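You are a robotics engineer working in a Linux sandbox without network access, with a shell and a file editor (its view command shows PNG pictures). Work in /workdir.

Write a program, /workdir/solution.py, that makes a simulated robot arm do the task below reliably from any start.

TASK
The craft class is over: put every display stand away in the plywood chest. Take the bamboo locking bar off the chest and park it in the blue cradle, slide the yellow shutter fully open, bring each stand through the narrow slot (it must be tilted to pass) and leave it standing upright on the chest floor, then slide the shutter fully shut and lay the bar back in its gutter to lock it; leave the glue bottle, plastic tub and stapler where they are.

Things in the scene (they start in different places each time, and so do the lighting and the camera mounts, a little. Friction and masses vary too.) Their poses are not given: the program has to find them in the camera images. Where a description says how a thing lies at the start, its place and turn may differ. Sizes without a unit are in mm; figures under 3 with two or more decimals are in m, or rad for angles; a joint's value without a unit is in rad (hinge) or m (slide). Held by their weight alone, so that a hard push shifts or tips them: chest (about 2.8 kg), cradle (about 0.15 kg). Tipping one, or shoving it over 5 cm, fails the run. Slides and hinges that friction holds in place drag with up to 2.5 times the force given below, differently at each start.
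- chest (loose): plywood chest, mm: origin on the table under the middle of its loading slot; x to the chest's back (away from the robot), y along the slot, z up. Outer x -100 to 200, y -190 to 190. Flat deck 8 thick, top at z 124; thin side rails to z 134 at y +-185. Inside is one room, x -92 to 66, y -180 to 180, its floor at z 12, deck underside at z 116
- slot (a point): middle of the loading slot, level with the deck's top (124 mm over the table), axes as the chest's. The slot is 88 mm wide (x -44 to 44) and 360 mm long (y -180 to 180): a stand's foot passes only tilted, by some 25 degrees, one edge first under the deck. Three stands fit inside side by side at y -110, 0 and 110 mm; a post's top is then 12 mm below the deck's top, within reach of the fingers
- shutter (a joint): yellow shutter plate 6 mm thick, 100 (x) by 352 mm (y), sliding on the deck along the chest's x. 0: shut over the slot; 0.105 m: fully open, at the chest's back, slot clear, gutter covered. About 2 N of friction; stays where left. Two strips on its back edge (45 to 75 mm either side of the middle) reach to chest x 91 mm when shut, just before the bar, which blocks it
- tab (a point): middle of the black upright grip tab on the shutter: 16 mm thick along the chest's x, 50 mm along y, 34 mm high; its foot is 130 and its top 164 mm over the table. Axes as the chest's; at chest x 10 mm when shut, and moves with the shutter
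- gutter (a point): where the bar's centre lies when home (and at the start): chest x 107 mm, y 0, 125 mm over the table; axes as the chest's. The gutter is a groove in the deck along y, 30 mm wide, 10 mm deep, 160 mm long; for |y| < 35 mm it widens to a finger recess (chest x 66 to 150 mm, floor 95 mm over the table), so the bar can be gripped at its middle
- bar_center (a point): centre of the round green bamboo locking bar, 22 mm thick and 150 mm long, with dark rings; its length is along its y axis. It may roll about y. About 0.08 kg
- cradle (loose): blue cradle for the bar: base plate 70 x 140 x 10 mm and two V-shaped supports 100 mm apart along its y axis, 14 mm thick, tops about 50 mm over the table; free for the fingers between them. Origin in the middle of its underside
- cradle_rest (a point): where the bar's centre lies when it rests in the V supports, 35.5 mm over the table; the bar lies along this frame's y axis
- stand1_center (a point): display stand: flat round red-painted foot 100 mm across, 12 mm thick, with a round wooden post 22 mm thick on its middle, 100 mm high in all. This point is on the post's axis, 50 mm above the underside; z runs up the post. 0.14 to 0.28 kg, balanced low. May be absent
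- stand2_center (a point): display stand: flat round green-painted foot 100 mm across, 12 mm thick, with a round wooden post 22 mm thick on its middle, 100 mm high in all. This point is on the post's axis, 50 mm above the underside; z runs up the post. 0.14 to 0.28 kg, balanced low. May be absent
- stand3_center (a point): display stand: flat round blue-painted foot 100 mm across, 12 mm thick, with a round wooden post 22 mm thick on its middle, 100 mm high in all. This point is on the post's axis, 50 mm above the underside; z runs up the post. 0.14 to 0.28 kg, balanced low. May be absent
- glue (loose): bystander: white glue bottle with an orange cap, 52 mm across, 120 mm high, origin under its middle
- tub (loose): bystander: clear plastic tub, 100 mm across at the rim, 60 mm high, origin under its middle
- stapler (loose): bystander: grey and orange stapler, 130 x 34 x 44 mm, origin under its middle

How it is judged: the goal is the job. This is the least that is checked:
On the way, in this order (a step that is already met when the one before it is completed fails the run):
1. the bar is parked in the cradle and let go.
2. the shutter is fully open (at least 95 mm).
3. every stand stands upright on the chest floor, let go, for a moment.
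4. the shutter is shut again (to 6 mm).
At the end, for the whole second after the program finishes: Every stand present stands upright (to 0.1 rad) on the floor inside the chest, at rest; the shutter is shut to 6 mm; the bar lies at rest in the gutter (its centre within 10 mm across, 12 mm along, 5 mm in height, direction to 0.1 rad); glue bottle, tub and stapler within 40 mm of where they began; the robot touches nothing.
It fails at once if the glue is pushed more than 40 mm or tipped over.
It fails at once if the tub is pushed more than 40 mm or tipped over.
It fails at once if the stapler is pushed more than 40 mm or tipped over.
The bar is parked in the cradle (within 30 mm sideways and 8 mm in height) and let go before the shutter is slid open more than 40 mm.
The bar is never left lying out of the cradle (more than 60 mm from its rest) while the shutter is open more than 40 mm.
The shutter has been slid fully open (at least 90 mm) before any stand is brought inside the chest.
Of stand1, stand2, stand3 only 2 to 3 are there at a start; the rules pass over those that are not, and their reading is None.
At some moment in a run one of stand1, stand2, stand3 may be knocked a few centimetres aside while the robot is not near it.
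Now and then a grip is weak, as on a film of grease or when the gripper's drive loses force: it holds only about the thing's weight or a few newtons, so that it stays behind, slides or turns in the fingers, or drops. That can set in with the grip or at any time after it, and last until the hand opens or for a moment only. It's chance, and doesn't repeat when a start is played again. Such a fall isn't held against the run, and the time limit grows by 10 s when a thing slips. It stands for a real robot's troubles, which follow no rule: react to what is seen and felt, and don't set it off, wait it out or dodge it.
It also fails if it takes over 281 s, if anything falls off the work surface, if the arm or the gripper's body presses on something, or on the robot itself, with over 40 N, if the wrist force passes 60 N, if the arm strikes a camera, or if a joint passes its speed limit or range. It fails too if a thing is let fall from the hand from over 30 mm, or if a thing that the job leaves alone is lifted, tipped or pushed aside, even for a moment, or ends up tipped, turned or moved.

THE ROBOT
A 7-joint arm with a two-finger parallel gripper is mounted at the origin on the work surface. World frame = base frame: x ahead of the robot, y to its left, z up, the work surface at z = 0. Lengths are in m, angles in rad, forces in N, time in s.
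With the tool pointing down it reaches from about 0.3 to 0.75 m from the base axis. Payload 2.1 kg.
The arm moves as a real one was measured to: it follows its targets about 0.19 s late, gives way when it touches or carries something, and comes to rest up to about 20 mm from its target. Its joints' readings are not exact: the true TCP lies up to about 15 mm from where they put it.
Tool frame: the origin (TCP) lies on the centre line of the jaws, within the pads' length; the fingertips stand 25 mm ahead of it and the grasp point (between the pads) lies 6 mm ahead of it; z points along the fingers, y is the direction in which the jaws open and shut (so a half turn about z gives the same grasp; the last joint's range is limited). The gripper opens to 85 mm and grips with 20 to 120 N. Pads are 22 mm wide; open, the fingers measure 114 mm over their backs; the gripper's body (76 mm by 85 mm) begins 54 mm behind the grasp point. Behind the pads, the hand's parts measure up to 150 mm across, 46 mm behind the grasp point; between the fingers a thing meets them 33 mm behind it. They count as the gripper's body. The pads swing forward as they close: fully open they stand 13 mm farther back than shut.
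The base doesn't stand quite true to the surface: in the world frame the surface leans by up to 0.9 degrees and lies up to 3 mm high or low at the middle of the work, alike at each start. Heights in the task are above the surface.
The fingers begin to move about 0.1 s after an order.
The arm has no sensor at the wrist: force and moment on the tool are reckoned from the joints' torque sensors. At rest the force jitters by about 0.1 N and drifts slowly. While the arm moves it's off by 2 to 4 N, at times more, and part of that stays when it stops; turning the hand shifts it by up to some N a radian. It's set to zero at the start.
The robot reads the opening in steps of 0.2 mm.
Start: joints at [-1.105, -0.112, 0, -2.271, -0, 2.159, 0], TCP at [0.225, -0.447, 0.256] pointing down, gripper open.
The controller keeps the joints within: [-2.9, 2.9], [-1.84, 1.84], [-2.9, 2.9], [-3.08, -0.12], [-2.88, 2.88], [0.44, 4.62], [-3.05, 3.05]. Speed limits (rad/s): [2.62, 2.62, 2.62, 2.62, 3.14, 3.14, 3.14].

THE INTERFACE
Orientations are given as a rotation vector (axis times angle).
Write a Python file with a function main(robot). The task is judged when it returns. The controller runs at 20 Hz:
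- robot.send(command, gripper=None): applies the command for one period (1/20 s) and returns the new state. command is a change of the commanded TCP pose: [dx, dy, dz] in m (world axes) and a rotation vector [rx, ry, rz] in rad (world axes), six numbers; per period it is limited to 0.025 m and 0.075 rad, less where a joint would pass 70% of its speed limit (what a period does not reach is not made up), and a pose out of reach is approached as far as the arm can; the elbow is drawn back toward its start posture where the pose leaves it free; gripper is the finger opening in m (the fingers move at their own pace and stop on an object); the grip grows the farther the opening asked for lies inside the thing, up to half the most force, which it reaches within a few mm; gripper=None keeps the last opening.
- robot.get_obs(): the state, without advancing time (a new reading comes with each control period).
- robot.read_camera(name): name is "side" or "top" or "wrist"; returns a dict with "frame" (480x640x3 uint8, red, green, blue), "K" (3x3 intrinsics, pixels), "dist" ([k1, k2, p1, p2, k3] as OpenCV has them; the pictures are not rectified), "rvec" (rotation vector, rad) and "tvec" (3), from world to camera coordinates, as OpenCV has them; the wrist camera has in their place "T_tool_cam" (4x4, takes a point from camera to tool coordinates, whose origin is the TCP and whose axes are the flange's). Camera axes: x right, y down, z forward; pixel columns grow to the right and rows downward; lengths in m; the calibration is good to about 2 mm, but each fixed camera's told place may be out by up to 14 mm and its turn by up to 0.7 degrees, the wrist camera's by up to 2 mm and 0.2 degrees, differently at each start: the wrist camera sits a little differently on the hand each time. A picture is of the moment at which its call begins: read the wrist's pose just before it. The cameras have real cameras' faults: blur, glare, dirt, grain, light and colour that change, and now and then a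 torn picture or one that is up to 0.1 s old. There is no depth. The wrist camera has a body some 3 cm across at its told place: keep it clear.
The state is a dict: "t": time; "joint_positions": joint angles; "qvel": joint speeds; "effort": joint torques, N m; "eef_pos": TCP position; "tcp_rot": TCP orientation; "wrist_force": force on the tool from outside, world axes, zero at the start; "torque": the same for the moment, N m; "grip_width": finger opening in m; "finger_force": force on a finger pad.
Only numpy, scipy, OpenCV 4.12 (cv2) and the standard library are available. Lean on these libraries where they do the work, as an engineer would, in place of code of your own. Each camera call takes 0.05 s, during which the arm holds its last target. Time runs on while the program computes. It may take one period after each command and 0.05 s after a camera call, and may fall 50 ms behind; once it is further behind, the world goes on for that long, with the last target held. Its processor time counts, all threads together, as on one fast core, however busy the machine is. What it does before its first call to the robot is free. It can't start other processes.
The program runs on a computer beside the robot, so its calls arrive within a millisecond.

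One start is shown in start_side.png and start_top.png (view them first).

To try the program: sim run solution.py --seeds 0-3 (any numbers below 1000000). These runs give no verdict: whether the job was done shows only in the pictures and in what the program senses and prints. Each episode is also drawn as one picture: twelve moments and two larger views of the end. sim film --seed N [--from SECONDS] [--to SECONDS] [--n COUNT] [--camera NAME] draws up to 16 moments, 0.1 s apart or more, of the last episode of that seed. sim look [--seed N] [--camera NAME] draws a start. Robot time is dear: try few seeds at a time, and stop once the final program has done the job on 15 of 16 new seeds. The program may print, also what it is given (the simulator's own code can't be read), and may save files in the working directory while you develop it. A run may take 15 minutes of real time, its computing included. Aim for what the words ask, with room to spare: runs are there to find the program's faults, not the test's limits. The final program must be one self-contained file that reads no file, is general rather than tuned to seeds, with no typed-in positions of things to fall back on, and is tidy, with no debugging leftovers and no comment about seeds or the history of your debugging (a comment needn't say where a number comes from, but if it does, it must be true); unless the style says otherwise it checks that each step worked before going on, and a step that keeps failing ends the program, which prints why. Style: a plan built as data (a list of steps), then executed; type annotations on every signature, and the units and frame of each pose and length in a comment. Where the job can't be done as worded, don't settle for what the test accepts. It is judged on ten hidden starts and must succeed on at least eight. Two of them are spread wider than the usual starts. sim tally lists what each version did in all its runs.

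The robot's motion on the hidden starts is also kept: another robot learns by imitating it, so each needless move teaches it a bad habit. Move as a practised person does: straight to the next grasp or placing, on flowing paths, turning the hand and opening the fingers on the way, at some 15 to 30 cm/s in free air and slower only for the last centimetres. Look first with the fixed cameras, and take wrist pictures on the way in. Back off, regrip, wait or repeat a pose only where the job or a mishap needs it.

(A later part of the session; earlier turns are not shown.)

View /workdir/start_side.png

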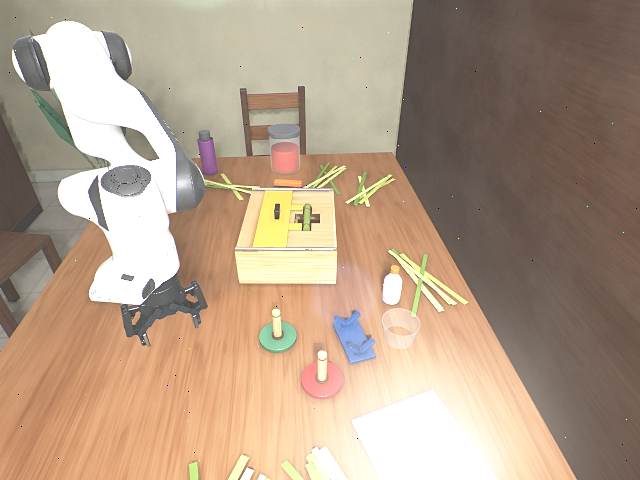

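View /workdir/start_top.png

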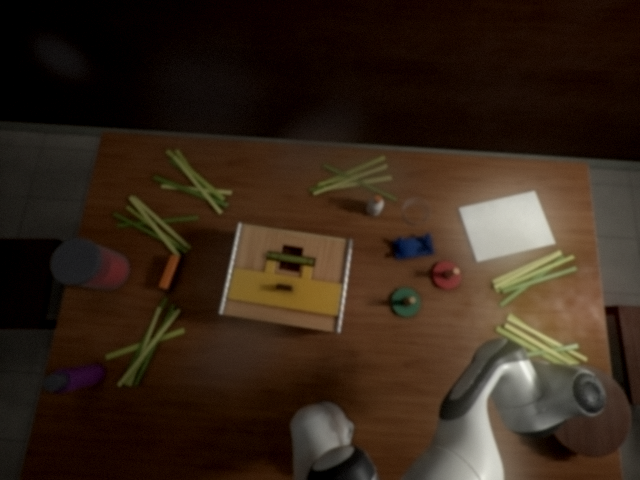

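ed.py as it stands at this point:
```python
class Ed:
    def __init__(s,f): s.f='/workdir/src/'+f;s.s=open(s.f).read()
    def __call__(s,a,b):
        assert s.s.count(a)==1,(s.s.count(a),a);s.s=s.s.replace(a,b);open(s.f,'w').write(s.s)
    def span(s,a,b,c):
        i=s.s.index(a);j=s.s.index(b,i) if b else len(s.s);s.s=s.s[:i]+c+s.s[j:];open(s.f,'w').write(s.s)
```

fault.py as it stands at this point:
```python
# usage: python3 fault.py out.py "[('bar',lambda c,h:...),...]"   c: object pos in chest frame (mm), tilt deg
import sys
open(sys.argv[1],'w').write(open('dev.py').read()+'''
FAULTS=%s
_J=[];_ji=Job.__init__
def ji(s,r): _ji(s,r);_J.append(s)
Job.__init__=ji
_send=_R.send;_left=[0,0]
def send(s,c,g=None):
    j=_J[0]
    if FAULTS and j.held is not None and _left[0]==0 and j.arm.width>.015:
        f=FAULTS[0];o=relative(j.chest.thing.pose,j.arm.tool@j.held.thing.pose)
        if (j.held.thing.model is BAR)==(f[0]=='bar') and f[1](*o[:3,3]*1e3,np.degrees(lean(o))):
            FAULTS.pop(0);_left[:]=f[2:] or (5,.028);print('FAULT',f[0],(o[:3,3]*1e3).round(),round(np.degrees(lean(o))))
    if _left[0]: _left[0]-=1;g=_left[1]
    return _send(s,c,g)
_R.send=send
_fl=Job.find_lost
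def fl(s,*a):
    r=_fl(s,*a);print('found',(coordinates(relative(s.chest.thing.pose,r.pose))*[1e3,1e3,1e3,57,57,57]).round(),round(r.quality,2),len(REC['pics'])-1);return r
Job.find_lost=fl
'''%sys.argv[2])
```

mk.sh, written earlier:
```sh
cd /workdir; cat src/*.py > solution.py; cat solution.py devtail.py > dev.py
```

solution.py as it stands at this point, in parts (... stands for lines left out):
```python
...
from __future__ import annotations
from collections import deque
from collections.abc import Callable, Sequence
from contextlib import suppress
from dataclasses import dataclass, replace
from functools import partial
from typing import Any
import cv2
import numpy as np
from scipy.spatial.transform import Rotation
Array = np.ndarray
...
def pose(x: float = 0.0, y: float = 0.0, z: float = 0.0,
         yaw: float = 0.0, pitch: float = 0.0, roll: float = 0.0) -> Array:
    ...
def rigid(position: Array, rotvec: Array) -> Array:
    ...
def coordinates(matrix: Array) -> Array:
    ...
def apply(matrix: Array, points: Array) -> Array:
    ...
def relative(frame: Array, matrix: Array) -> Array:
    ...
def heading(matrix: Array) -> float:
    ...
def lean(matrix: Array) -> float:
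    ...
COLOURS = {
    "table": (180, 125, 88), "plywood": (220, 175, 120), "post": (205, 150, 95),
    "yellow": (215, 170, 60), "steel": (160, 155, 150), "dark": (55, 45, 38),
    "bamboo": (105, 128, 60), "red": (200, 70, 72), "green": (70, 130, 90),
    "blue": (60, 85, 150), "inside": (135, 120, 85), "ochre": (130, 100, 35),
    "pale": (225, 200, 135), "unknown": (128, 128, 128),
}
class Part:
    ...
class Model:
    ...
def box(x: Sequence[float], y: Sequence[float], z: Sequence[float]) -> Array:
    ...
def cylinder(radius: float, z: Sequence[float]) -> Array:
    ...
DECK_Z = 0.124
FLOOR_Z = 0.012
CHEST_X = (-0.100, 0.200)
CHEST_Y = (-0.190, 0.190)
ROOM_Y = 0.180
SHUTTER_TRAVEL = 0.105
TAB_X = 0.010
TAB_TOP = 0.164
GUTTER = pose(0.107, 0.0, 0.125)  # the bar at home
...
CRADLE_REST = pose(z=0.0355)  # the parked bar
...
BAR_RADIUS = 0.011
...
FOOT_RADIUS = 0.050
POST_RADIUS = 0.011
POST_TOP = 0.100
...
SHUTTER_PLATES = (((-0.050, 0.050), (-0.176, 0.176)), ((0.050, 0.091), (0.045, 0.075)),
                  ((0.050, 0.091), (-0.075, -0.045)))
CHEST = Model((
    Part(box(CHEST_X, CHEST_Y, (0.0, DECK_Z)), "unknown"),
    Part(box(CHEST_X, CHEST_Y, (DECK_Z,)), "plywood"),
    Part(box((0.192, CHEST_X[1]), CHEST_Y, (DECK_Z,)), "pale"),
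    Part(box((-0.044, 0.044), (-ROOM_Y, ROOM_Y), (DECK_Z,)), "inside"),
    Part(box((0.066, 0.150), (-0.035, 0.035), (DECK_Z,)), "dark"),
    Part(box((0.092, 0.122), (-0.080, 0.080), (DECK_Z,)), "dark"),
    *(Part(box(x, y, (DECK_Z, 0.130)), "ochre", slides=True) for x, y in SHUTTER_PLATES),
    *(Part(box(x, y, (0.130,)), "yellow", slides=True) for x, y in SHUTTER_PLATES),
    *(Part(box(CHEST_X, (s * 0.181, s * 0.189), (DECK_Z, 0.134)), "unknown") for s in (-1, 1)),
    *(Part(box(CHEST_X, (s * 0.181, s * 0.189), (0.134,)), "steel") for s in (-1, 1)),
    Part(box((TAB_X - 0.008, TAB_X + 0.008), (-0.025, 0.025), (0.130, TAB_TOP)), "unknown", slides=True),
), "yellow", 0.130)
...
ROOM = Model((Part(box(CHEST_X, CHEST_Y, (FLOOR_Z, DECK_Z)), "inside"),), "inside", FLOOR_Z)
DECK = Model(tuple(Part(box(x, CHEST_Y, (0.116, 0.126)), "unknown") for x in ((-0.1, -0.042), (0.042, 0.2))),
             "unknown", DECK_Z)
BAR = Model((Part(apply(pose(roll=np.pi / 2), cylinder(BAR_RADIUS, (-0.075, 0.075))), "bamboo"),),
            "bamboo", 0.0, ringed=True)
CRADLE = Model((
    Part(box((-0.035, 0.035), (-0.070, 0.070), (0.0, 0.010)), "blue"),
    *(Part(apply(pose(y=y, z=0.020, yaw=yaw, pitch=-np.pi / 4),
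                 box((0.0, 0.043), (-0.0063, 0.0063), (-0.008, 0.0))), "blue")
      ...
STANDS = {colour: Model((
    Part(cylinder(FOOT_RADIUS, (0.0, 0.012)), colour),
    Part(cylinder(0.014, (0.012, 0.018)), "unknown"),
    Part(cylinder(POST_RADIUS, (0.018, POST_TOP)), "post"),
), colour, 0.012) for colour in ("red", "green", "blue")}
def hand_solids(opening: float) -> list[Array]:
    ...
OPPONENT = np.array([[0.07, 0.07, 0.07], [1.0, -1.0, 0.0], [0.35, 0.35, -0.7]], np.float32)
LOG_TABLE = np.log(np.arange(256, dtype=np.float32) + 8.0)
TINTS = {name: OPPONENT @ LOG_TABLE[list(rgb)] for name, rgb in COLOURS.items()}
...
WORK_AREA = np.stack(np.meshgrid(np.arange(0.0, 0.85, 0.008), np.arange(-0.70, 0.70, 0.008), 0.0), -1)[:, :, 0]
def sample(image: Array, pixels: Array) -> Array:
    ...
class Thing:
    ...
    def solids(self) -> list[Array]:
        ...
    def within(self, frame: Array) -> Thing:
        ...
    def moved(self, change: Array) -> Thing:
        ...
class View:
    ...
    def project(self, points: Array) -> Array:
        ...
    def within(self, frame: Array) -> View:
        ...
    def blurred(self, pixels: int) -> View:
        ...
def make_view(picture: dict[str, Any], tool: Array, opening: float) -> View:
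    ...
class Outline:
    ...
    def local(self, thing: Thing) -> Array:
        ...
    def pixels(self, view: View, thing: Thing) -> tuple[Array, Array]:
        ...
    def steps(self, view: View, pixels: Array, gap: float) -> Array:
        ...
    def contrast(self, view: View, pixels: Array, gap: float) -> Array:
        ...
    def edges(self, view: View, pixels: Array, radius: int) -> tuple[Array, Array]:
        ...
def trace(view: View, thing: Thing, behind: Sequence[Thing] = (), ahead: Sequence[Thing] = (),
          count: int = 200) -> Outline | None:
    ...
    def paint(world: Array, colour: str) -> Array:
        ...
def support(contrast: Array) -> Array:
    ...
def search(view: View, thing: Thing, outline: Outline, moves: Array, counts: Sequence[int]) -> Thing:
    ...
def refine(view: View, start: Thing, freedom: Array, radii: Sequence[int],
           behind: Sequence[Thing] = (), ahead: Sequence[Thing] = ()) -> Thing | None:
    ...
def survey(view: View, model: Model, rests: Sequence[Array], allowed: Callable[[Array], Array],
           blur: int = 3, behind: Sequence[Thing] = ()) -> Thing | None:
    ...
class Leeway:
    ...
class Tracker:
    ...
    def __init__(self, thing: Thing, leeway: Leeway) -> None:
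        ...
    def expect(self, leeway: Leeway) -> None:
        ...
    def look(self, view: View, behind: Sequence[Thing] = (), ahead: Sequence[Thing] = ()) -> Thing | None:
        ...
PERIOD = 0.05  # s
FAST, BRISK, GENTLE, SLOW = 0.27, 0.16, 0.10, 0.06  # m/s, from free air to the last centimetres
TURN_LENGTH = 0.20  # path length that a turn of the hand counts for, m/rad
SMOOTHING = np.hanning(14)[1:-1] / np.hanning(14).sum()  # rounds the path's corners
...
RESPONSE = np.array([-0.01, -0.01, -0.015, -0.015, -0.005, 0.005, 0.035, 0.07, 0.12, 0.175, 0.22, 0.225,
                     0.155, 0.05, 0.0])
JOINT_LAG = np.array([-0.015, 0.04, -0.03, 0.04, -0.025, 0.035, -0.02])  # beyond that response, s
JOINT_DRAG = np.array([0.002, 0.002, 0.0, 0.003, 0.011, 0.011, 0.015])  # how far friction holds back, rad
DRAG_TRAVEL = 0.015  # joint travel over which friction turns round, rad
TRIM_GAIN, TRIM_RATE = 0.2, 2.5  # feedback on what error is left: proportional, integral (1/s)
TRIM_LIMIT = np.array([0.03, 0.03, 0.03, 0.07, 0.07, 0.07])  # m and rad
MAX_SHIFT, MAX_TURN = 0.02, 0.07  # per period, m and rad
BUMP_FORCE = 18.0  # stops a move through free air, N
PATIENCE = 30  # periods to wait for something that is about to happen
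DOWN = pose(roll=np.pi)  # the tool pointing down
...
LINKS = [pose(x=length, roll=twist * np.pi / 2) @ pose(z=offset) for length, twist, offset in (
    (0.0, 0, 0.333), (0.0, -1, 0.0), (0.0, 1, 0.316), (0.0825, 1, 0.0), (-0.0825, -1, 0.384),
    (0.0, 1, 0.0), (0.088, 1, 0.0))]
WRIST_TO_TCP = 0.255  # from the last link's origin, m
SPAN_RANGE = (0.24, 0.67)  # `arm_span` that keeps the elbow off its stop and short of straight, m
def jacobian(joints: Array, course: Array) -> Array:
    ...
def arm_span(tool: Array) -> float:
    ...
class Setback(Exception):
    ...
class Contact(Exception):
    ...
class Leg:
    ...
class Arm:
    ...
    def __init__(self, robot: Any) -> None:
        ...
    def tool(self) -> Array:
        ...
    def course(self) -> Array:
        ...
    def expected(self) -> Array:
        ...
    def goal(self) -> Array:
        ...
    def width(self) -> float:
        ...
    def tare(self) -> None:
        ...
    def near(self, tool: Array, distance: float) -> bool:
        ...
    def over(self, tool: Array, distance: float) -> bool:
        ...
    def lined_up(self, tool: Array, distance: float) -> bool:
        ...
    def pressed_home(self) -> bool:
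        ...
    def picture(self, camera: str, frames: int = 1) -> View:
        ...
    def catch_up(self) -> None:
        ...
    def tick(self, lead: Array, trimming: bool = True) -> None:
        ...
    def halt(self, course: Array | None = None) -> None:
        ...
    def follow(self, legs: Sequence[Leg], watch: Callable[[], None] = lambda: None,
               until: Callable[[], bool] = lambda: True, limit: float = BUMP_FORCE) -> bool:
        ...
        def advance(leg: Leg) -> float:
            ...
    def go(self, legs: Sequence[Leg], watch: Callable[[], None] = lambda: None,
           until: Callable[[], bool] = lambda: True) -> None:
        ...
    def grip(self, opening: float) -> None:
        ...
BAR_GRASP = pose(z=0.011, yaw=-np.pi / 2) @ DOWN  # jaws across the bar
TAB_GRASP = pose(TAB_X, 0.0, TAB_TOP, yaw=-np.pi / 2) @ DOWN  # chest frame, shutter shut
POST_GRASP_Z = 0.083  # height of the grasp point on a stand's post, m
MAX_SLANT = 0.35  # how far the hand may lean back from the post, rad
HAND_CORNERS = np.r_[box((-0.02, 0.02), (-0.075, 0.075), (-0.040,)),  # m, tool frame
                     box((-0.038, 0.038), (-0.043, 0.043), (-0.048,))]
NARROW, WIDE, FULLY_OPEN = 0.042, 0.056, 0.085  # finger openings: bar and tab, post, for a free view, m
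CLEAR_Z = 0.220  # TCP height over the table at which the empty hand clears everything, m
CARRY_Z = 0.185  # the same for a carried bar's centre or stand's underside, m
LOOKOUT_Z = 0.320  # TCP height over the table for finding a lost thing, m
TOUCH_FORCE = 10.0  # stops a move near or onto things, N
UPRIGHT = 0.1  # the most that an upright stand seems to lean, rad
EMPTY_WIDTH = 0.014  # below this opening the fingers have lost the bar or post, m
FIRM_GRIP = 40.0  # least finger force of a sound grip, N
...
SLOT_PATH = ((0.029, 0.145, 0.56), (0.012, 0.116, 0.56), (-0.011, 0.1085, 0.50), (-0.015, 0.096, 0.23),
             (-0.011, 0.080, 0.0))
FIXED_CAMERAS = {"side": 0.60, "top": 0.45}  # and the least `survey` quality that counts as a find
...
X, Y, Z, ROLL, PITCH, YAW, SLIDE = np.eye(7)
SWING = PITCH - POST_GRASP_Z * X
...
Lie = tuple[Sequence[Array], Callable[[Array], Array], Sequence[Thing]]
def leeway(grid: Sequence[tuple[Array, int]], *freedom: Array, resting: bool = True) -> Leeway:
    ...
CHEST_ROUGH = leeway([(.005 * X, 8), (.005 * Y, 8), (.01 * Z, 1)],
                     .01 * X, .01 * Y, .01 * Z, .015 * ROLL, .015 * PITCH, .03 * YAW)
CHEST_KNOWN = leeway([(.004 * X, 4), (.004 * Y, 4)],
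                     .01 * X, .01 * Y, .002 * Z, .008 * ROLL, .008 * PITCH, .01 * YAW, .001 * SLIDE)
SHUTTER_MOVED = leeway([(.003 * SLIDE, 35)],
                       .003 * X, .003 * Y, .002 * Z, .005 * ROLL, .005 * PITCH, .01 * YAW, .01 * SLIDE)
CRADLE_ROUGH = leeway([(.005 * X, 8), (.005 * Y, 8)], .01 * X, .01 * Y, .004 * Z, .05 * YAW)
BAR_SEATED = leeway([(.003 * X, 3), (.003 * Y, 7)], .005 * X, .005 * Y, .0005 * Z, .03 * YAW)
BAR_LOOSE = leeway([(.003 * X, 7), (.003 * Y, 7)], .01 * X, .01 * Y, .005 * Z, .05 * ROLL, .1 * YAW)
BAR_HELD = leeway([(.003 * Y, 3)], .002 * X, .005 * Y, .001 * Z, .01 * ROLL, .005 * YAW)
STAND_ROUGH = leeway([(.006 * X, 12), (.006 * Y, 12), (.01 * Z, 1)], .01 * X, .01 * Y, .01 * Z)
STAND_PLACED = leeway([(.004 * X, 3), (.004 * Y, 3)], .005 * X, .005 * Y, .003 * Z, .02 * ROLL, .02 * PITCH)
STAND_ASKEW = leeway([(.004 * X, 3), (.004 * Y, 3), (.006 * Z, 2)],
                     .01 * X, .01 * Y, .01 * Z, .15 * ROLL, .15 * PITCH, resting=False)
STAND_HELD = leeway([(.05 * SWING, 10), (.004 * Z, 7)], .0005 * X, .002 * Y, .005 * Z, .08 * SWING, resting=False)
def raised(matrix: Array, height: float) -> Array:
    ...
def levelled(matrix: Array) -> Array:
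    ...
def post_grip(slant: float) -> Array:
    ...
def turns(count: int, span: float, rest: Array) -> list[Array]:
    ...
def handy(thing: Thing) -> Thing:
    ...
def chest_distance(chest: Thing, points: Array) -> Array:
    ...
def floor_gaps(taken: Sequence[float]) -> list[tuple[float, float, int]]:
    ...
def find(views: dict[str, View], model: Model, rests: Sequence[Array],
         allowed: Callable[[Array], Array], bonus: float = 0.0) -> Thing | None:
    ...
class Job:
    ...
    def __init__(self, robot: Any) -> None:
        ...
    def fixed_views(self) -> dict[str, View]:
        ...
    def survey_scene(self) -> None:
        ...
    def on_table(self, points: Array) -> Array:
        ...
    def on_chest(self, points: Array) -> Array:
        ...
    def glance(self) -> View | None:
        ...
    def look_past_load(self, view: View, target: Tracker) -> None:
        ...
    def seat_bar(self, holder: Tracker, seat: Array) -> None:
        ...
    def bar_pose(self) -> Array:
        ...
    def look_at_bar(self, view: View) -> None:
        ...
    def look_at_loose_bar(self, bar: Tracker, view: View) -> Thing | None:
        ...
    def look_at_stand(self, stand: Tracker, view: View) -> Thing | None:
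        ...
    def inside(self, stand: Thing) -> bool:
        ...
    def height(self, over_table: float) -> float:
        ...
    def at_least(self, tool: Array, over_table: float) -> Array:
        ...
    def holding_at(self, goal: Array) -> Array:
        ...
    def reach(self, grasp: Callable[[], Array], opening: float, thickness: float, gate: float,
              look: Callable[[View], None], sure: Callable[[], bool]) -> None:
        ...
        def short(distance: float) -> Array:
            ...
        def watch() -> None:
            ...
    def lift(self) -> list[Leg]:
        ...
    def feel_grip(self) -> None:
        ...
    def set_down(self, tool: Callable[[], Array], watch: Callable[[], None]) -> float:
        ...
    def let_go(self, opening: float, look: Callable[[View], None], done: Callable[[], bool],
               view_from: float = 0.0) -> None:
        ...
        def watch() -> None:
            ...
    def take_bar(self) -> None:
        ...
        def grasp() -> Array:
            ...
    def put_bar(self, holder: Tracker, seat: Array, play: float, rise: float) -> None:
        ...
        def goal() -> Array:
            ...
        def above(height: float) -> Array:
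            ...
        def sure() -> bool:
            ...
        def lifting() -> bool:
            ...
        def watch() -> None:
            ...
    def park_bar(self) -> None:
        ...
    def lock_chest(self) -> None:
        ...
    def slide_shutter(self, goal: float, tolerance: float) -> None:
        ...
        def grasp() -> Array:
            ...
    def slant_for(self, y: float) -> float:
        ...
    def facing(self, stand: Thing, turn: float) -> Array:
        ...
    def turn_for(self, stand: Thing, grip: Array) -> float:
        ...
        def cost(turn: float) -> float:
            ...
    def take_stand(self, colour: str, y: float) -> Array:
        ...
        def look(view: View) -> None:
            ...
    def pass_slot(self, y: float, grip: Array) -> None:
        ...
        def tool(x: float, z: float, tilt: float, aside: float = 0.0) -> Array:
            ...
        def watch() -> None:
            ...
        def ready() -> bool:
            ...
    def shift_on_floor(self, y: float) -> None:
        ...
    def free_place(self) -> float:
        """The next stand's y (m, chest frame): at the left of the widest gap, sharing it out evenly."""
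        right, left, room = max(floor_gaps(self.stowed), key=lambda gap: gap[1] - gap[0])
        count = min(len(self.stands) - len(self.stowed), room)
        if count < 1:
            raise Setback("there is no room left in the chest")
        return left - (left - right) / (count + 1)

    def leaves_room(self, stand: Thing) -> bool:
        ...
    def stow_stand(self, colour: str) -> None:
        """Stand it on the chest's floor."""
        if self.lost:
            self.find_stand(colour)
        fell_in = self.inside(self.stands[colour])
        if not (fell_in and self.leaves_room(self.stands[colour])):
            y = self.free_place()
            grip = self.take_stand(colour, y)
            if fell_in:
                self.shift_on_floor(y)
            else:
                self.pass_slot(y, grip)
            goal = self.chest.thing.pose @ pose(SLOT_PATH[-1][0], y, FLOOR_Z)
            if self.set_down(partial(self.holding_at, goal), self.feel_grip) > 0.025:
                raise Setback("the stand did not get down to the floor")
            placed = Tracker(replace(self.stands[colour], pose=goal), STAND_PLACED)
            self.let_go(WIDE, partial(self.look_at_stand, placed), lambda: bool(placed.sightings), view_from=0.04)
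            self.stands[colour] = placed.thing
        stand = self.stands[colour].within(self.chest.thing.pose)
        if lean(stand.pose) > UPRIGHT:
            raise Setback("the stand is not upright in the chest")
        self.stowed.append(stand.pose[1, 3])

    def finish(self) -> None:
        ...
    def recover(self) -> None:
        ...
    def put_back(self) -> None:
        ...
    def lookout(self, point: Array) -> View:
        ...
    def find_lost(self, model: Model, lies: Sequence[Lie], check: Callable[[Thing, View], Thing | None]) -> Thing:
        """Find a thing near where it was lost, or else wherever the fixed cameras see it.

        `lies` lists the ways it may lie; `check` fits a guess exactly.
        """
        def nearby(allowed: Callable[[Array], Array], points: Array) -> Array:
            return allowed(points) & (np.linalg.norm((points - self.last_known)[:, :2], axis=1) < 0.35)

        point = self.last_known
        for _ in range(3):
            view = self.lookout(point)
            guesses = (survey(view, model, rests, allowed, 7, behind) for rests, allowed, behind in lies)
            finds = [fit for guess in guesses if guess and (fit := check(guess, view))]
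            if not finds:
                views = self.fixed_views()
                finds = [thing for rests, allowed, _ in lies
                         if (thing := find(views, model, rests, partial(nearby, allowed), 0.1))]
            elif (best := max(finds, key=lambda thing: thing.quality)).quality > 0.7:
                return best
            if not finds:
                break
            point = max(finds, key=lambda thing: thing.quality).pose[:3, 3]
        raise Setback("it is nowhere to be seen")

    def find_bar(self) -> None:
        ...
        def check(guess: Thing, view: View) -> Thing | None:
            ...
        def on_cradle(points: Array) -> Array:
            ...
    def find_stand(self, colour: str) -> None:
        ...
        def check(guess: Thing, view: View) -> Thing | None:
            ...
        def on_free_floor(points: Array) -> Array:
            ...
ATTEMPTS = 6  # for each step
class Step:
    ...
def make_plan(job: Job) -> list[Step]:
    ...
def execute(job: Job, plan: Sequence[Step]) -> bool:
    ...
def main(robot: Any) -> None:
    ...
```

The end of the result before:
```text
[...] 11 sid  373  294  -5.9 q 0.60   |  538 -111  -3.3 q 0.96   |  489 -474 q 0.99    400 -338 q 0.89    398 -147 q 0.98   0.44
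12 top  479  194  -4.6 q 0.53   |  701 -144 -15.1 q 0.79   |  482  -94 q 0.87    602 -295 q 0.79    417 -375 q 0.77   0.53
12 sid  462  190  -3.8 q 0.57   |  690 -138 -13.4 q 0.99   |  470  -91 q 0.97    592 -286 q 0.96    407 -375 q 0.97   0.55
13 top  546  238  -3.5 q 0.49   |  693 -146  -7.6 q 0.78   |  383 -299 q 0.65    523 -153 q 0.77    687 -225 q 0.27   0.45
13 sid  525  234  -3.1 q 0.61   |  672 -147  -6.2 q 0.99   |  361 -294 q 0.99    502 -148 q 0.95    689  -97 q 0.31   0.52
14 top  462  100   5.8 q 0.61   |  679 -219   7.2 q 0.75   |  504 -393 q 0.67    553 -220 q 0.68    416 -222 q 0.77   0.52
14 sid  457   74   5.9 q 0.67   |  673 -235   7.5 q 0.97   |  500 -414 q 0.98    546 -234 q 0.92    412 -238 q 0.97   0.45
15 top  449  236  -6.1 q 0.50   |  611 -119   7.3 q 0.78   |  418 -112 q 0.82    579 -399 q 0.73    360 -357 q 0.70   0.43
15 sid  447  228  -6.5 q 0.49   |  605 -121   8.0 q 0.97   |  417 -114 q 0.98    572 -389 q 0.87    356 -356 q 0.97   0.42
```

```bash
cd /workdir && python3 rep.py 31762 ev; python3 rep.py 31762 looks 42 56 | cut -c1-200 | head -70
```

```text
[(0.3, 'take_bar'), (0.3, 'reach'), (5.5, 'put_bar'), (8.5, 'set_down'), (9.7, 'let_go'), (10.7, 'slide_shutter'), (10.7, 'reach'), (15.7, 'let_go'), (16.5, 'stow_stand'), (16.5, 'take_stand'), (16.5, 'reach'), (20.7, 'pass_slot'), (26.8, 'set_down'), (28.3, 'let_go'), (29.3, 'stow_stand'), (29.3, 'take_stand'), (29.3, 'reach'), (34.1, 'pass_slot'), (40.7, 'set_down'), (42.1, 'let_go'), (43.1, 'stow_stand'), (43.1, 'recover'), (43.4, 'stow_stand'), (47.1, 'recover'), (47.2, 'stow_stand'), (51.4, 'recover'), (51.6, 'stow_stand'), (55.5, 'recover'), (55.8, 'stow_stand'), (59.6, 'recover'), (59.8, 'stow_stand'), (65.7, 'recover')]
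40 43.03 wrist [523.8  67.8 145.8] blue [520.2  65.4  17.8  -5.5  -2.2  -0.5] 0.0 q 0.91
43 44.58 wrist [565.9  65.9 319.4] green [823.3  41.8   6.4   0.    0.    0. ] 0.0 q 0.12
43 44.58 wrist [565.9  65.9 319.4] green [814.   39.4  17.8   0.    0.4   3.3] 0.0 q 0.17
43 44.58 wrist [565.9  65.9 319.4] green [517.7  79.7 130.6  -0.2   0.    0. ] 0.0 q 0.19
43 44.58 wrist [565.9  65.9 319.4] green [508.4  81.1 128.5  -0.3  -2.9   5. ] 0.0 q 0.29
43 44.58 wrist [565.9  65.9 319.4] green [558.9 113.5  18.4   0.2   0.    0. ] 0.0 q 0.14
43 44.58 wrist [565.9  65.9 319.4] green [571.2 106.    8.3   0.2  -0.5  -1.4] 0.0 q 0.19
43 44.58 wrist [565.9  65.9 319.4] green [551.4  91.9 107.2  -5.2  51.6   0.3] 0.0 q 0.13
43 44.58 wrist [565.9  65.9 319.4] green [550.6  92.  113.7  -5.2  51.7   0.9] 0.0 q 0.14
43 44.58 wrist [565.9  65.9 319.4] green [ 818.7   26.7   50.2  -11.2   65.4 -180. ] 0.0 q 0.33
43 44.58 wrist [565.9  65.9 319.4] green [ 820.6   27.    47.4  -11.4   61.8 -177.3] 0.0 q 0.36
49 45.02 top [570.1  67.8 318.2] green [433.5 172.6   6.4  -0.4   0.    0. ] 0.0 q 0.25
49 45.02 top [570.1  67.8 318.2] green [ 575.8 -216.4    6.4   -0.4    0.     0. ] 0.0 q 0.32
49 45.02 top [570.1  67.8 318.2] green [744.1 313.4 130.4   0.3   0.    0. ] 0.0 q 0.31
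49 45.02 top [570.1  67.8 318.2] green [679.5 303.3 130.4   0.3   0.    0. ] 0.0 q 0.22
49 45.02 top [570.1  67.8 318.2] green [527.5 301.6  18.5  -0.    0.    0. ] 0.0 q 0.29
49 45.02 top [570.1  67.8 318.2] green [526.7  20.2  18.4   0.8   0.    0. ] 0.0 q 0.31
49 45.02 top [570.1  67.8 318.2] green [526.1 166.1 105.8  -5.5 -17.2   0. ] 0.0 q 0.31
49 45.02 top [570.1  67.8 318.2] green [457.9  37.   99.2  -5.5  34.4  -0. ] 0.0 q 0.36
49 45.02 top [570.1  67.8 318.2] green [ 814.2   -4.9   51.1   35.    65.4 -178.9] 0.0 q 0.47
49 45.02 top [570.1  67.8 318.2] green [ 555.8 -210.1   53.7  168.4   65.4  179.7] 0.0 q 0.42
52 47.02 wrist [ 555.2 -214.   323.4] cradle [ 572.9 -259.6   10.1   13.     0.     0. ] 0.0 q 0.9
52 47.02 wrist [ 555.2 -214.   323.4] green [ 521.4 -496.4    6.2   -0.8    0.     0. ] 0.0 q 0.76
52 47.02 wrist [ 555.2 -214.   323.4] green [ 522.5 -497.1    0.5   -0.9   -0.8    5.3] 0.0 q 0.99
52 47.02 wrist [ 555.2 -214.   323.4] green [507.1 -15.6 130.4   0.1   0.    0. ] 0.0 q 0.1
52 47.02 wrist [ 555.2 -214.   323.4] green [507.3 -12.4 103.5   0.1  -0.7   1.2] 0.0 q 0.17
52 47.02 wrist [ 555.2 -214.   323.4] green [544.4 121.4  18.4  -0.2   0.    0. ] 0.0 q 0.14
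52 47.02 wrist [ 555.2 -214.   323.4] green [530.2 131.4  12.2   0.   -4.4  -4.4] 0.0 q 0.0
52 47.02 wrist [ 555.2 -214.   323.4] green [697.4 -21.7 108.5  -5.4 -51.6  -0.1] 0.0 q 0.06
52 47.02 wrist [ 555.2 -214.   323.4] green [696.4 -23.4 113.6  -6.1 -57.8   7.2] 0.0 q 0.1
52 47.02 wrist [ 555.2 -214.   323.4] green [ 514.3 -462.6   62.7  100.5   65.4  179.3] 0.0 q 0.46
52 47.02 wrist [ 555.2 -214.   323.4] green [ 520.7 -485.    11.1  101.8   76.  -174.8] 0.0 q 0.88
55 49.02 wrist [561.4  69.8 328.6] green [ 809.9 -149.1    6.4   -0.4    0.     0. ] 0.0 q 0.34
55 49.02 wrist [561.4  69.8 328.6] green [ 794.9 -151.7   -4.1   -0.1   -4.    -8.1] 0.0 q 0.64
55 49.02 wrist [561.4  69.8 328.6] green [533.5  81.5 130.3  -0.3   0.    0. ] 0.0 q 0.21
55 49.02 wrist [561.4  69.8 328.6] green [534.2  82.2 126.1  -0.3   0.3  -3.2] 0.0 q 0.21
55 49.02 wrist [561.4  69.8 328.6] green [559.3 112.2  18.4   0.1   0.    0. ] 0.0 q 0.14
55 49.02 wrist [561.4  69.8 328.6] green [570.4 105.9   3.5   0.2  -1.6  -2.7] 0.0 q 0.21
55 49.02 wrist [561.4  69.8 328.6] green [551.7  92.8 107.1  -6.2  51.6  -0.5] 0.0 q 0.14
55 49.02 wrist [561.4  69.8 328.6] green [554.7  94.4  93.8  -6.2  47.7  -0.4] 0.0 q 0.14
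55 49.02 wrist [561.4  69.8 328.6] green [ 820.8   31.6   65.8   11.4   65.4 -179.9] 0.0 q 0.38
55 49.02 wrist [561.4  69.8 328.6] green [ 817.7   33.1   67.5   11.3   61.3 -179.4] 0.0 q 0.53
58 50.92 wrist [ 689.7 -134.1  322.7] green [ 599.4 -314.2    6.5    0.3    0.     0. ] 0.0 q 0.06
58 50.92 wrist [ 689.7 -134.1  322.7] green [ 571.8 -306.7   -7.1    1.3    9.7   12.2] 0.0 q 0.1
58 50.92 wrist [ 689.7 -134.1  322.7] green [554.1  15.2 130.4  -0.8   0.    0. ] 0.0 q 0.13
58 50.92 wrist [ 689.7 -134.1  322.7] green [545.8  -9.4 131.7  -0.6   5.5   3.7] 0.0 q 0.22
58 50.92 wrist [ 689.7 -134.1  322.7] green [570.5   6.1  18.5  -0.1   0.    0. ] 0.0 q 0.14
58 50.92 wrist [ 689.7 -134.1  322.7] green [561.3   3.5  28.    0.1  -2.9  -7.8] 0.0 q 0.31
58 50.92 wrist [ 689.7 -134.1  322.7] green [675.4 -25.5 103.2  -5.7 -34.4   0.1] 0.0 q 0.16
58 50.92 wrist [ 689.7 -134.1  322.7] green [682.2 -17.8  94.3  -6.8 -42.8  11.6] 0.0 q 0.32
58 50.92 wrist [ 689.7 -134.1  322.7] green [ 800.2 -227.5   53.   -11.4   65.4  179.9] 0.0 q 0.18
58 50.92 wrist [ 689.7 -134.1  322.7] green [ 803.  -232.6   37.3  -12.2   59.7 -172.7] 0.0 q 0.37
64 51.38 top [ 690.5 -133.5  326.4] green [435.6 171.9   6.4  -0.5   0.    0. ] 0.0 q 0.25
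64 51.38 top [ 690.5 -133.5  326.4] green [ 555.6 -211.7    6.4    0.2    0.     0. ] 0.0 q 0.18
64 51.38 top [ 690.5 -133.5  326.4] green [584.1 334.7 130.4   0.3   0.    0. ] 0.0 q 0.27
64 51.38 top [ 690.5 -133.5  326.4] green [556.4 120.7 130.4   0.6   0.    0. ] 0.0 q 0.24
64 51.38 top [ 690.5 -133.5  326.4] green [527.2 300.9  18.5  -0.    0.    0. ] 0.0 q 0.31
64 51.38 top [ 690.5 -133.5  326.4] green [570.2 128.5  18.4   0.2   0.    0. ] 0.0 q 0.2
64 51.38 top [ 690.5 -133.5  326.4] green [527.2 165.8 106.1  -5.5 -17.2  -0. ] 0.0 q 0.31
64 51.38 top [ 690.5 -133.5  326.4] green [546.7 131.6 108.8  -6.3 -51.6   0.6] 0.0 q 0.25
64 51.38 top [ 690.5 -133.5  326.4] green [ 814.5   -6.2   52.1   34.6   65.4 -179.2] 0.0 q 0.47
64 51.38 top [ 690.5 -133.5  326.4] green [805.1  70.1  91.1  33.6  65.4 179.9] 0.0 q 0.46
67 53.28 wrist [564.9  68.1 327.7] green [ 809.7 -147.8    6.4   -0.2    0.     0. ] 0.0 q 0.38
67 53.28 wrist [564.9  68.1 327.7] green [ 795.5 -151.1   -4.4    0.1   -4.    -9.8] 0.0 q 0.63
67 53.28 wrist [564.9  68.1 327.7] green [521.2  68.8 130.4   0.    0.    0. ] 0.0 q 0.03
67 53.28 wrist [564.9  68.1 327.7] green [510.6  82.5 128.8  -0.1  -2.5   5. ] 0.0 q 0.29
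67 53.28 wrist [564.9  68.1 327.7] green [558.4 113.5  18.5   0.    0.    0. ] 0.0 q 0.09
67 53.28 wrist [564.9  68.1 327.7] green [571.2 104.1  24.    0.1  -1.3  -2.5] 0.0 q 0.24
67 53.28 wrist [564.9  68.1 327.7] green [553.   92.9 105.4  -5.   51.6   0.4] 0.0 q 0.14
67 53.28 wrist [564.9  68.1 327.7] green [554.8  93.6  98.5  -5.1  49.3   0.6] 0.0 q 0.14
```

```bash
cd /workdir && python3 - <<'E'
from ed import Ed
r=Ed('e_job.py')
r('''        count = min(len(self.stands) - len(self.stowed), room)
        if count < 1:
            raise Setback("there is no room left in the chest")
        return left - (left - right) / (count + 1)
''','''        return left - (left - right) / (min(len(self.stands) - len(self.stowed), room) + 1)
''')
r('''        self.stowed.append(stand.pose[1, 3])''','''        if not self.leaves_room(self.stands[colour]):
            raise Setback("the stand leaves no room for the others")
        self.stowed.append(stand.pose[1, 3])''')
r.span("        point = self.last_known\n        for _ in range(3):",'        raise Setback("it is nowhere','''        def unvisited(things: list[Thing]) -> list[Thing]:
            return [thing for thing in things if np.linalg.norm((points - thing.pose[:3, 3])[:, :2], axis=1).min() > 0.05]

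        points = self.last_known[None]  # that have been looked down on, m, world frame
        for _ in range(4):
            view = self.lookout(points[-1])
            guesses = (survey(view, model, rests, allowed, 7, behind) for rests, allowed, behind in lies)
            fits = [fit for guess in guesses if guess and (fit := check(guess, view))]
            if fits and (best := max(fits, key=lambda thing: thing.quality)).quality > 0.7:
                return best
            if not (hints := unvisited(fits)):
                views = self.fixed_views()
                hints = unvisited([thing for rests, allowed, _ in lies
                                   if (thing := find(views, model, rests, partial(nearby, allowed), 0.1))])
            if not hints:
                break
            points = np.r_[points, max(hints, key=lambda thing: thing.quality).pose[None, :3, 3]]
''')
r("""            return [thing for thing in things if np.linalg.norm((points - thing.pose[:3, 3])[:, :2], axis=1).min() > 0.05]
""","""            return [thing for thing in things if np.linalg.norm(visited[:, :2] - thing.pose[:2, 3], axis=1).min() > 0.05]
""")
r("        points = self.last_known[None]  # that have been looked down on, m, world frame","        visited = self.last_known[None]  # points looked down on, m, world frame")
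r("self.lookout(points[-1])","self.lookout(visited[-1])")
r("points = np.r_[points, max(","visited = np.r_[visited, max(")
r("return [thing for thing in things if np.linalg.norm(visited[:, :2] - thing.pose[:2, 3], axis=1).min() > 0.05]","return [thing for thing in things\n                    if np.linalg.norm(visited[:, :2] - thing.pose[:2, 3], axis=1).min() > 0.05]")
E
sh mk.sh; python3 -m pyflakes solution.py; awk 'length>120' solution.py
python3 fault.py f1.py "[('bar',lambda x,y,z,t: 230<abs(y)<300 and z>150)]"
cat >> f1.py <<'E'
_fp=Job.free_place;_c=[0]
def fp(s):
    _c[0]+=1
    return 0.04 if _c[0]==1 else _fp(s)
Job.free_place=fp
E
sim run f1.py --seeds 19 2>&1 | tail -30
```

```text
seed 19: ran (22.38 s, 0.98 s of it while the program computed)
  peaks (forces smoothed over 0.04 s; joint_speed as a share of its limit): {'wrist_N': 27.33, 'joint_speed': 0.28}
  printed:
    [6.0] Trying to park the bar in the cradle: the grip is weak.
    [10.8] FAULT bar [  93. -237.  185.] 2
    [11.3] Trying to park the bar in the cradle: it slipped out of the fingers.
    [13.1] found [ 192. -264.    4.   41.    2.    0.] 0.93 13
    [15.4] Trying to park the bar in the cradle: the fingers met something on the way in.
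    [15.7] Trying to park the bar in the cradle: bumped into something.
    [17.3] found [ 192. -264.    3.   41.    2.    1.] 0.91 23
    [19.9] Trying to park the bar in the cradle: the fingers met something on the way in.
    [20.3] Trying to park the bar in the cradle: bumped into something.
    [21.1] Stopping: could not park the bar in the cradle in 6 tries.
    rec 39173
seed 19 drawn, picture: /workdir/pics/film_46_19.png
1 run
```

View /workdir/pics/film_46_19.png

```bash
cd /workdir && python3 rep.py 39173 ticks 14.5 16.5 1; python3 rep.py 39173 pics 13
```

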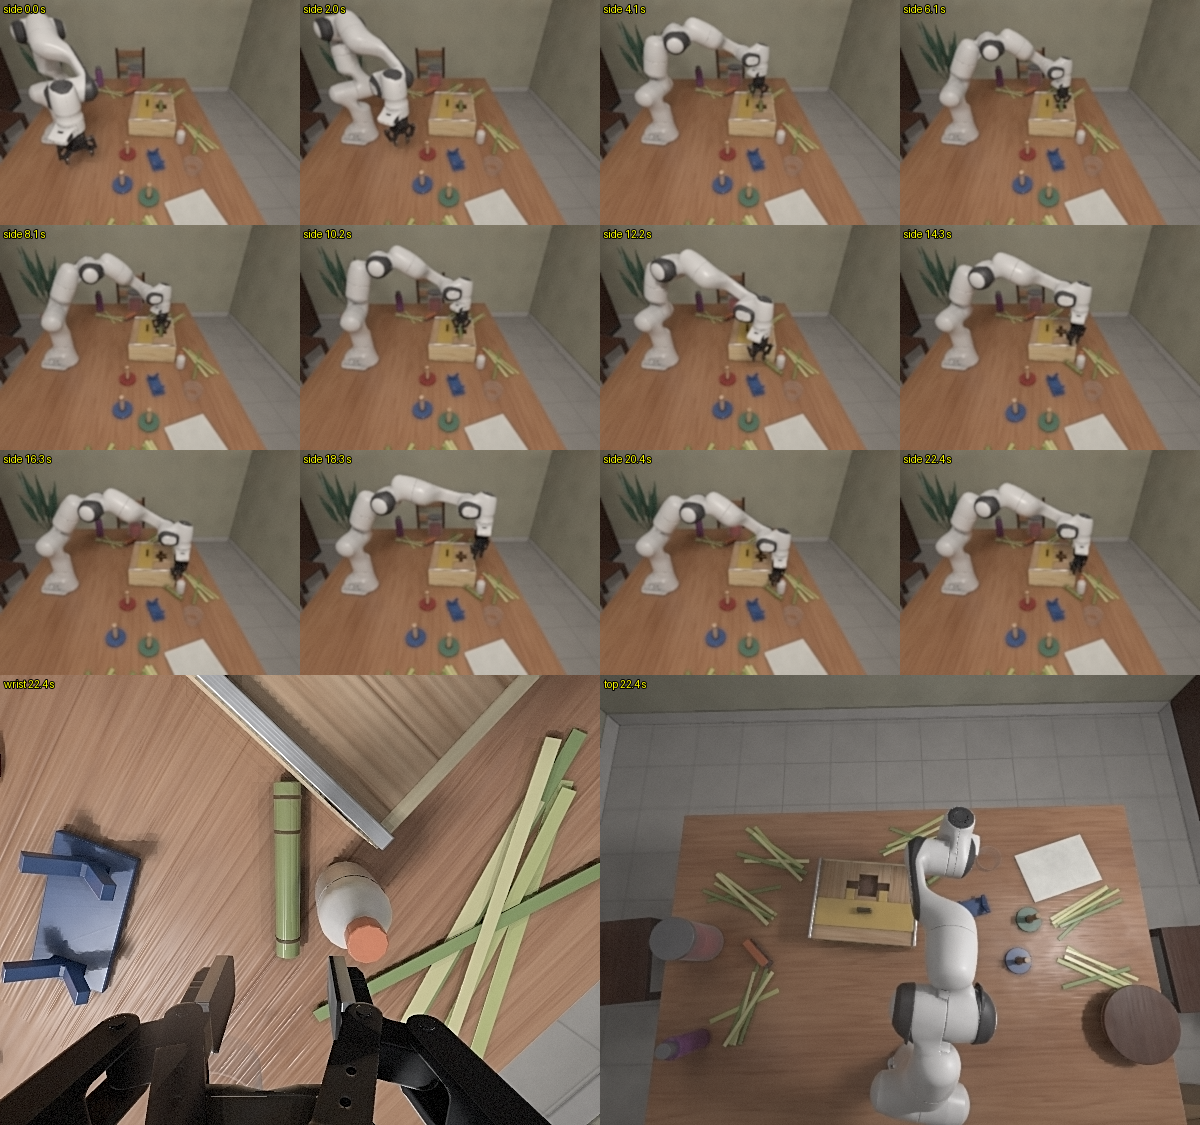

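```text
14.53 [ 693.6 -120.9  220.3  -55.9    0.2   -0.2] err [ 0.3  0.5 -4.  -0.   0.2 -0.2] trim [2.  1.3 5. ] F [ 1.  -0.9  1.7] 42.0 0
14.57 [ 695.8 -119.7  216.   -55.4    0.1   -0.2] err [ 0.   0.4 -3.1  0.   0.1 -0.2] trim [2.  1.3 5.5] F [ 0.7 -0.3  0.6] 42.0 0
14.62 [ 697.3 -118.9  211.6  -54.9    0.1   -0.2] err [-0.3  0.3 -2.2  0.   0.1 -0.2] trim [2.  1.2 5.8] F [-1.1  1.4 -0.4] 42.0 0
14.72 [ 699.6 -117.7  201.5  -54.4    0.1   -0.2] err [-0.1  0.3 -0.8  0.2  0.1 -0.2] trim [2.1 1.2 6. ] F [-1.5  0.1  0.7] 42.0 0
14.78 [ 700.5 -117.4  196.1  -54.3    0.2   -0.2] err [ 0.3  0.4 -0.6  0.2  0.2 -0.2] trim [2.1 1.1 6.1] F [ 0.5 -1.4  0.8] 42.0 0
14.82 [ 701.4 -117.2  190.7  -54.2    0.2   -0.2] err [ 1.2  0.5 -0.4  0.3  0.2 -0.2] trim [2.  1.1 6.2] F [1.2 1.3 1.5] 42.0 0
14.93 [ 702.9 -117.1  178.2  -54.2    0.1   -0.1] err [ 2.9  0.5 -0.7  0.3  0.1 -0.1] trim [1.8 1.  6.2] F [-0.6  0.5 -0.1] 42.0 0
14.97 [ 703.  -117.   171.7  -54.2    0.2   -0.1] err [ 3.2  0.6 -1.3  0.4  0.2 -0.1] trim [1.4 1.  6.3] F [1.3 1.4 1.2] 42.0 0
15.03 [ 703.1 -116.8  165.5  -54.2    0.2   -0.1] err [ 3.4  0.7 -1.7  0.4  0.2 -0.1] trim [1.  0.9 6.5] F [1.4 0.4 0.5] 42.0 0
15.12 [ 702.8 -116.4  152.7  -54.2    0.2    0. ] err [ 3.4  1.  -2.1  0.4  0.2  0. ] trim [0.6 0.8 6.7] F [ 2.9  0.2 -0.1] 42.0 0
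15.18 [ 703.7 -116.4  148.9  -54.2    0.     0.2] err [4.5 0.9 0.  0.4 0.  0.2] trim [0.2 0.6 7. ] F [-4.8 -0.7 17.9] 42.0 10
15.22 [ 705.  -116.8  149.9  -54.2   -0.2    0.4] err [ 5.9  0.5  6.8  0.4 -0.2  0.4] trim [-0.4  0.5  7. ] F [-2.  -0.4  8.6] 42.0 3
15.32 [ 706.  -117.2  149.3  -54.2   -0.5    0.7] err [ 7.2 -0.1 18.5  0.4 -0.5  0.7] trim [-1.2  0.5  5.5] F [-1.9  0.3 10.9] 42.0 9
15.38 [ 706.6 -117.4  149.2  -54.2   -0.6    0.8] err [ 8.  -0.5 24.3  0.4 -0.6  0.8] trim [-2.1  0.5  3.1] F [-1.3  0.9 14.3] 42.0 10
15.43 [ 707.2 -117.7  148.8  -54.2   -0.8    1. ] err [ 0.7 -0.3 -0.4 -0.  -0.2  0.2] trim [-2.1  0.5  3.1] F [-4.2  0.5 19.3] 42.0 14
15.47 [ 708.4 -118.1  149.   -54.2   -1.1    1.3] err [ 1.8 -0.6 -0.2 -0.  -0.5  0.4] trim [-2.2  0.5  3.2] F [-1.3  0.   1.5] 42.0 13
15.53 [ 709.6 -118.3  149.8  -54.2   -1.4    1.5] err [ 3.  -0.9  0.6 -0.  -0.7  0.7] trim [-2.4  0.6  3.2] F [ 0.8 -0.2 -8.8] 42.0 8
15.57 [ 709.8 -118.3  150.6  -54.2   -1.4    1.6] err [ 3.2 -0.9  1.4 -0.  -0.8  0.8] trim [-2.8  0.7  3.1] F [  1.2  -0.5 -16.4] 42.0 3
15.62 [ 709.9 -118.2  151.1  -54.2   -1.5    1.6] err [ 3.3 -0.7  1.7 -0.  -0.8  0.8] trim [-3.2  0.8  3. ] F [  2.6  -0.5 -20.5] 42.0 1
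15.68 [ 709.5 -117.8  151.   -54.2   -1.4    1.5] err [ 2.9 -0.4  1.3  0.  -0.7  0.7] trim [-3.6  0.9  2.8] F [  2.6  -0.  -18.9] 42.0 2
15.72 [ 708.7 -117.3  151.1  -54.2   -1.2    1.4] err [-0.8  0.5  0.1  0.   0.2 -0.2] trim [-3.6  0.9  2.8] F [  3.8  -0.4 -22. ] 42.0 1
15.78 [ 707.8 -116.9  151.2  -54.1   -1.     1.2] err [-0.9  0.4  0.1  0.   0.2 -0.2] trim [-3.6  0.9  2.8] F [  3.7   0.2 -24.5] 42.0 0
15.82 [ 707.8 -116.7  151.1  -54.1   -1.     1.2] err [-0.9  0.6  0.1  0.   0.2 -0.2] trim [-3.5  0.9  2.7] F [-0.4 -0.5 -1.8] 42.0 0
15.88 [ 707.8 -116.8  151.1  -54.1   -1.1    1.1] err [-0.9  0.6  0.   0.1  0.2 -0.2] trim [-3.4  0.8  2.7] F [ 0.6  0.2 -1.6] 42.0 0
15.93 [ 707.7 -116.9  151.1  -54.1   -1.1    1.1] err [-1.   0.5  0.   0.1  0.1 -0.3] trim [-3.2  0.7  2.7] F [ 0.3  0.1 -1.6] 42.0 0
15.97 [ 707.7 -117.   151.1  -54.1   -1.1    1.1] err [-1.   0.3 -0.1  0.1  0.1 -0.3] trim [-3.1  0.7  2.7] F [ 0.3 -0.4 -3.1] 42.0 0
16.02 [ 707.7 -117.2  151.1  -54.1   -1.1    1.1] err [-1.   0.2 -0.4  0.   0.1 -0.3] trim [-3.   0.6  2.7] F [ 0.1  0.7 -3.7] 42.0 0
16.07 [ 707.7 -117.3  151.1  -54.1   -1.1    1.1] err [-1.   0.  -1.1  0.   0.1 -0.3] trim [-2.9  0.6  2.8] F [-0.3  0.8 -3.2] 42.0 0
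16.12 [ 707.8 -117.4  151.3  -54.1   -1.2    1.1] err [-0.9 -0.1 -2.2  0.   0.1 -0.3] trim [-2.7  0.6  2.9] F [-0.2  1.  -2.9] 42.0 0
16.18 [ 708.1 -117.6  152.4  -54.1   -1.2    1.1] err [-0.5 -0.2 -3.2  0.  -0.  -0.3] trim [-2.6  0.6  3.2] F [-0.8  0.2 -1.2] 42.0 0
16.23 [ 708.5 -117.7  154.7  -54.1   -1.3    1.1] err [-0.  -0.4 -4.   0.  -0.1 -0.2] trim [-2.6  0.6  3.6] F [-1.   0.4 -2.6] 42.0 0
16.27 [ 708.9 -117.9  158.6  -54.1   -1.3    1.1] err [ 0.4 -0.6 -4.2  0.  -0.1 -0.2] trim [-2.6  0.7  4.1] F [-1.3  0.3 -3.3] 42.0 0
16.32 [ 709.5 -118.1  164.5  -54.1   -1.3    1.2] err [ 1.1 -0.8 -3.5  0.  -0.1 -0.2] trim [-2.6  0.8  4.6] F [ 0.7  1.1 -1.3] 42.0 0
16.38 [ 710.  -118.3  172.2  -54.2   -1.4    1.2] err [ 1.7 -1.  -2.   0.  -0.2 -0.2] trim [-2.8  0.9  5.1] F [-0.7  0.9 -2.1] 42.0 0
16.43 [ 710.4 -118.4  181.2  -54.2   -1.5    1.2] err [ 2.2 -1.1  0.  -0.  -0.2 -0.2] trim [-3.   1.   5.3] F [ 1.2  1.  -4.1] 42.0 0
16.48 [ 710.5 -118.5  191.1  -54.2   -1.5    1.2] err [ 2.4 -1.3  2.3 -0.  -0.3 -0.2] trim [-3.2  1.1  5.3] F [-0.3  1.5 -3.3] 42.0 0
```

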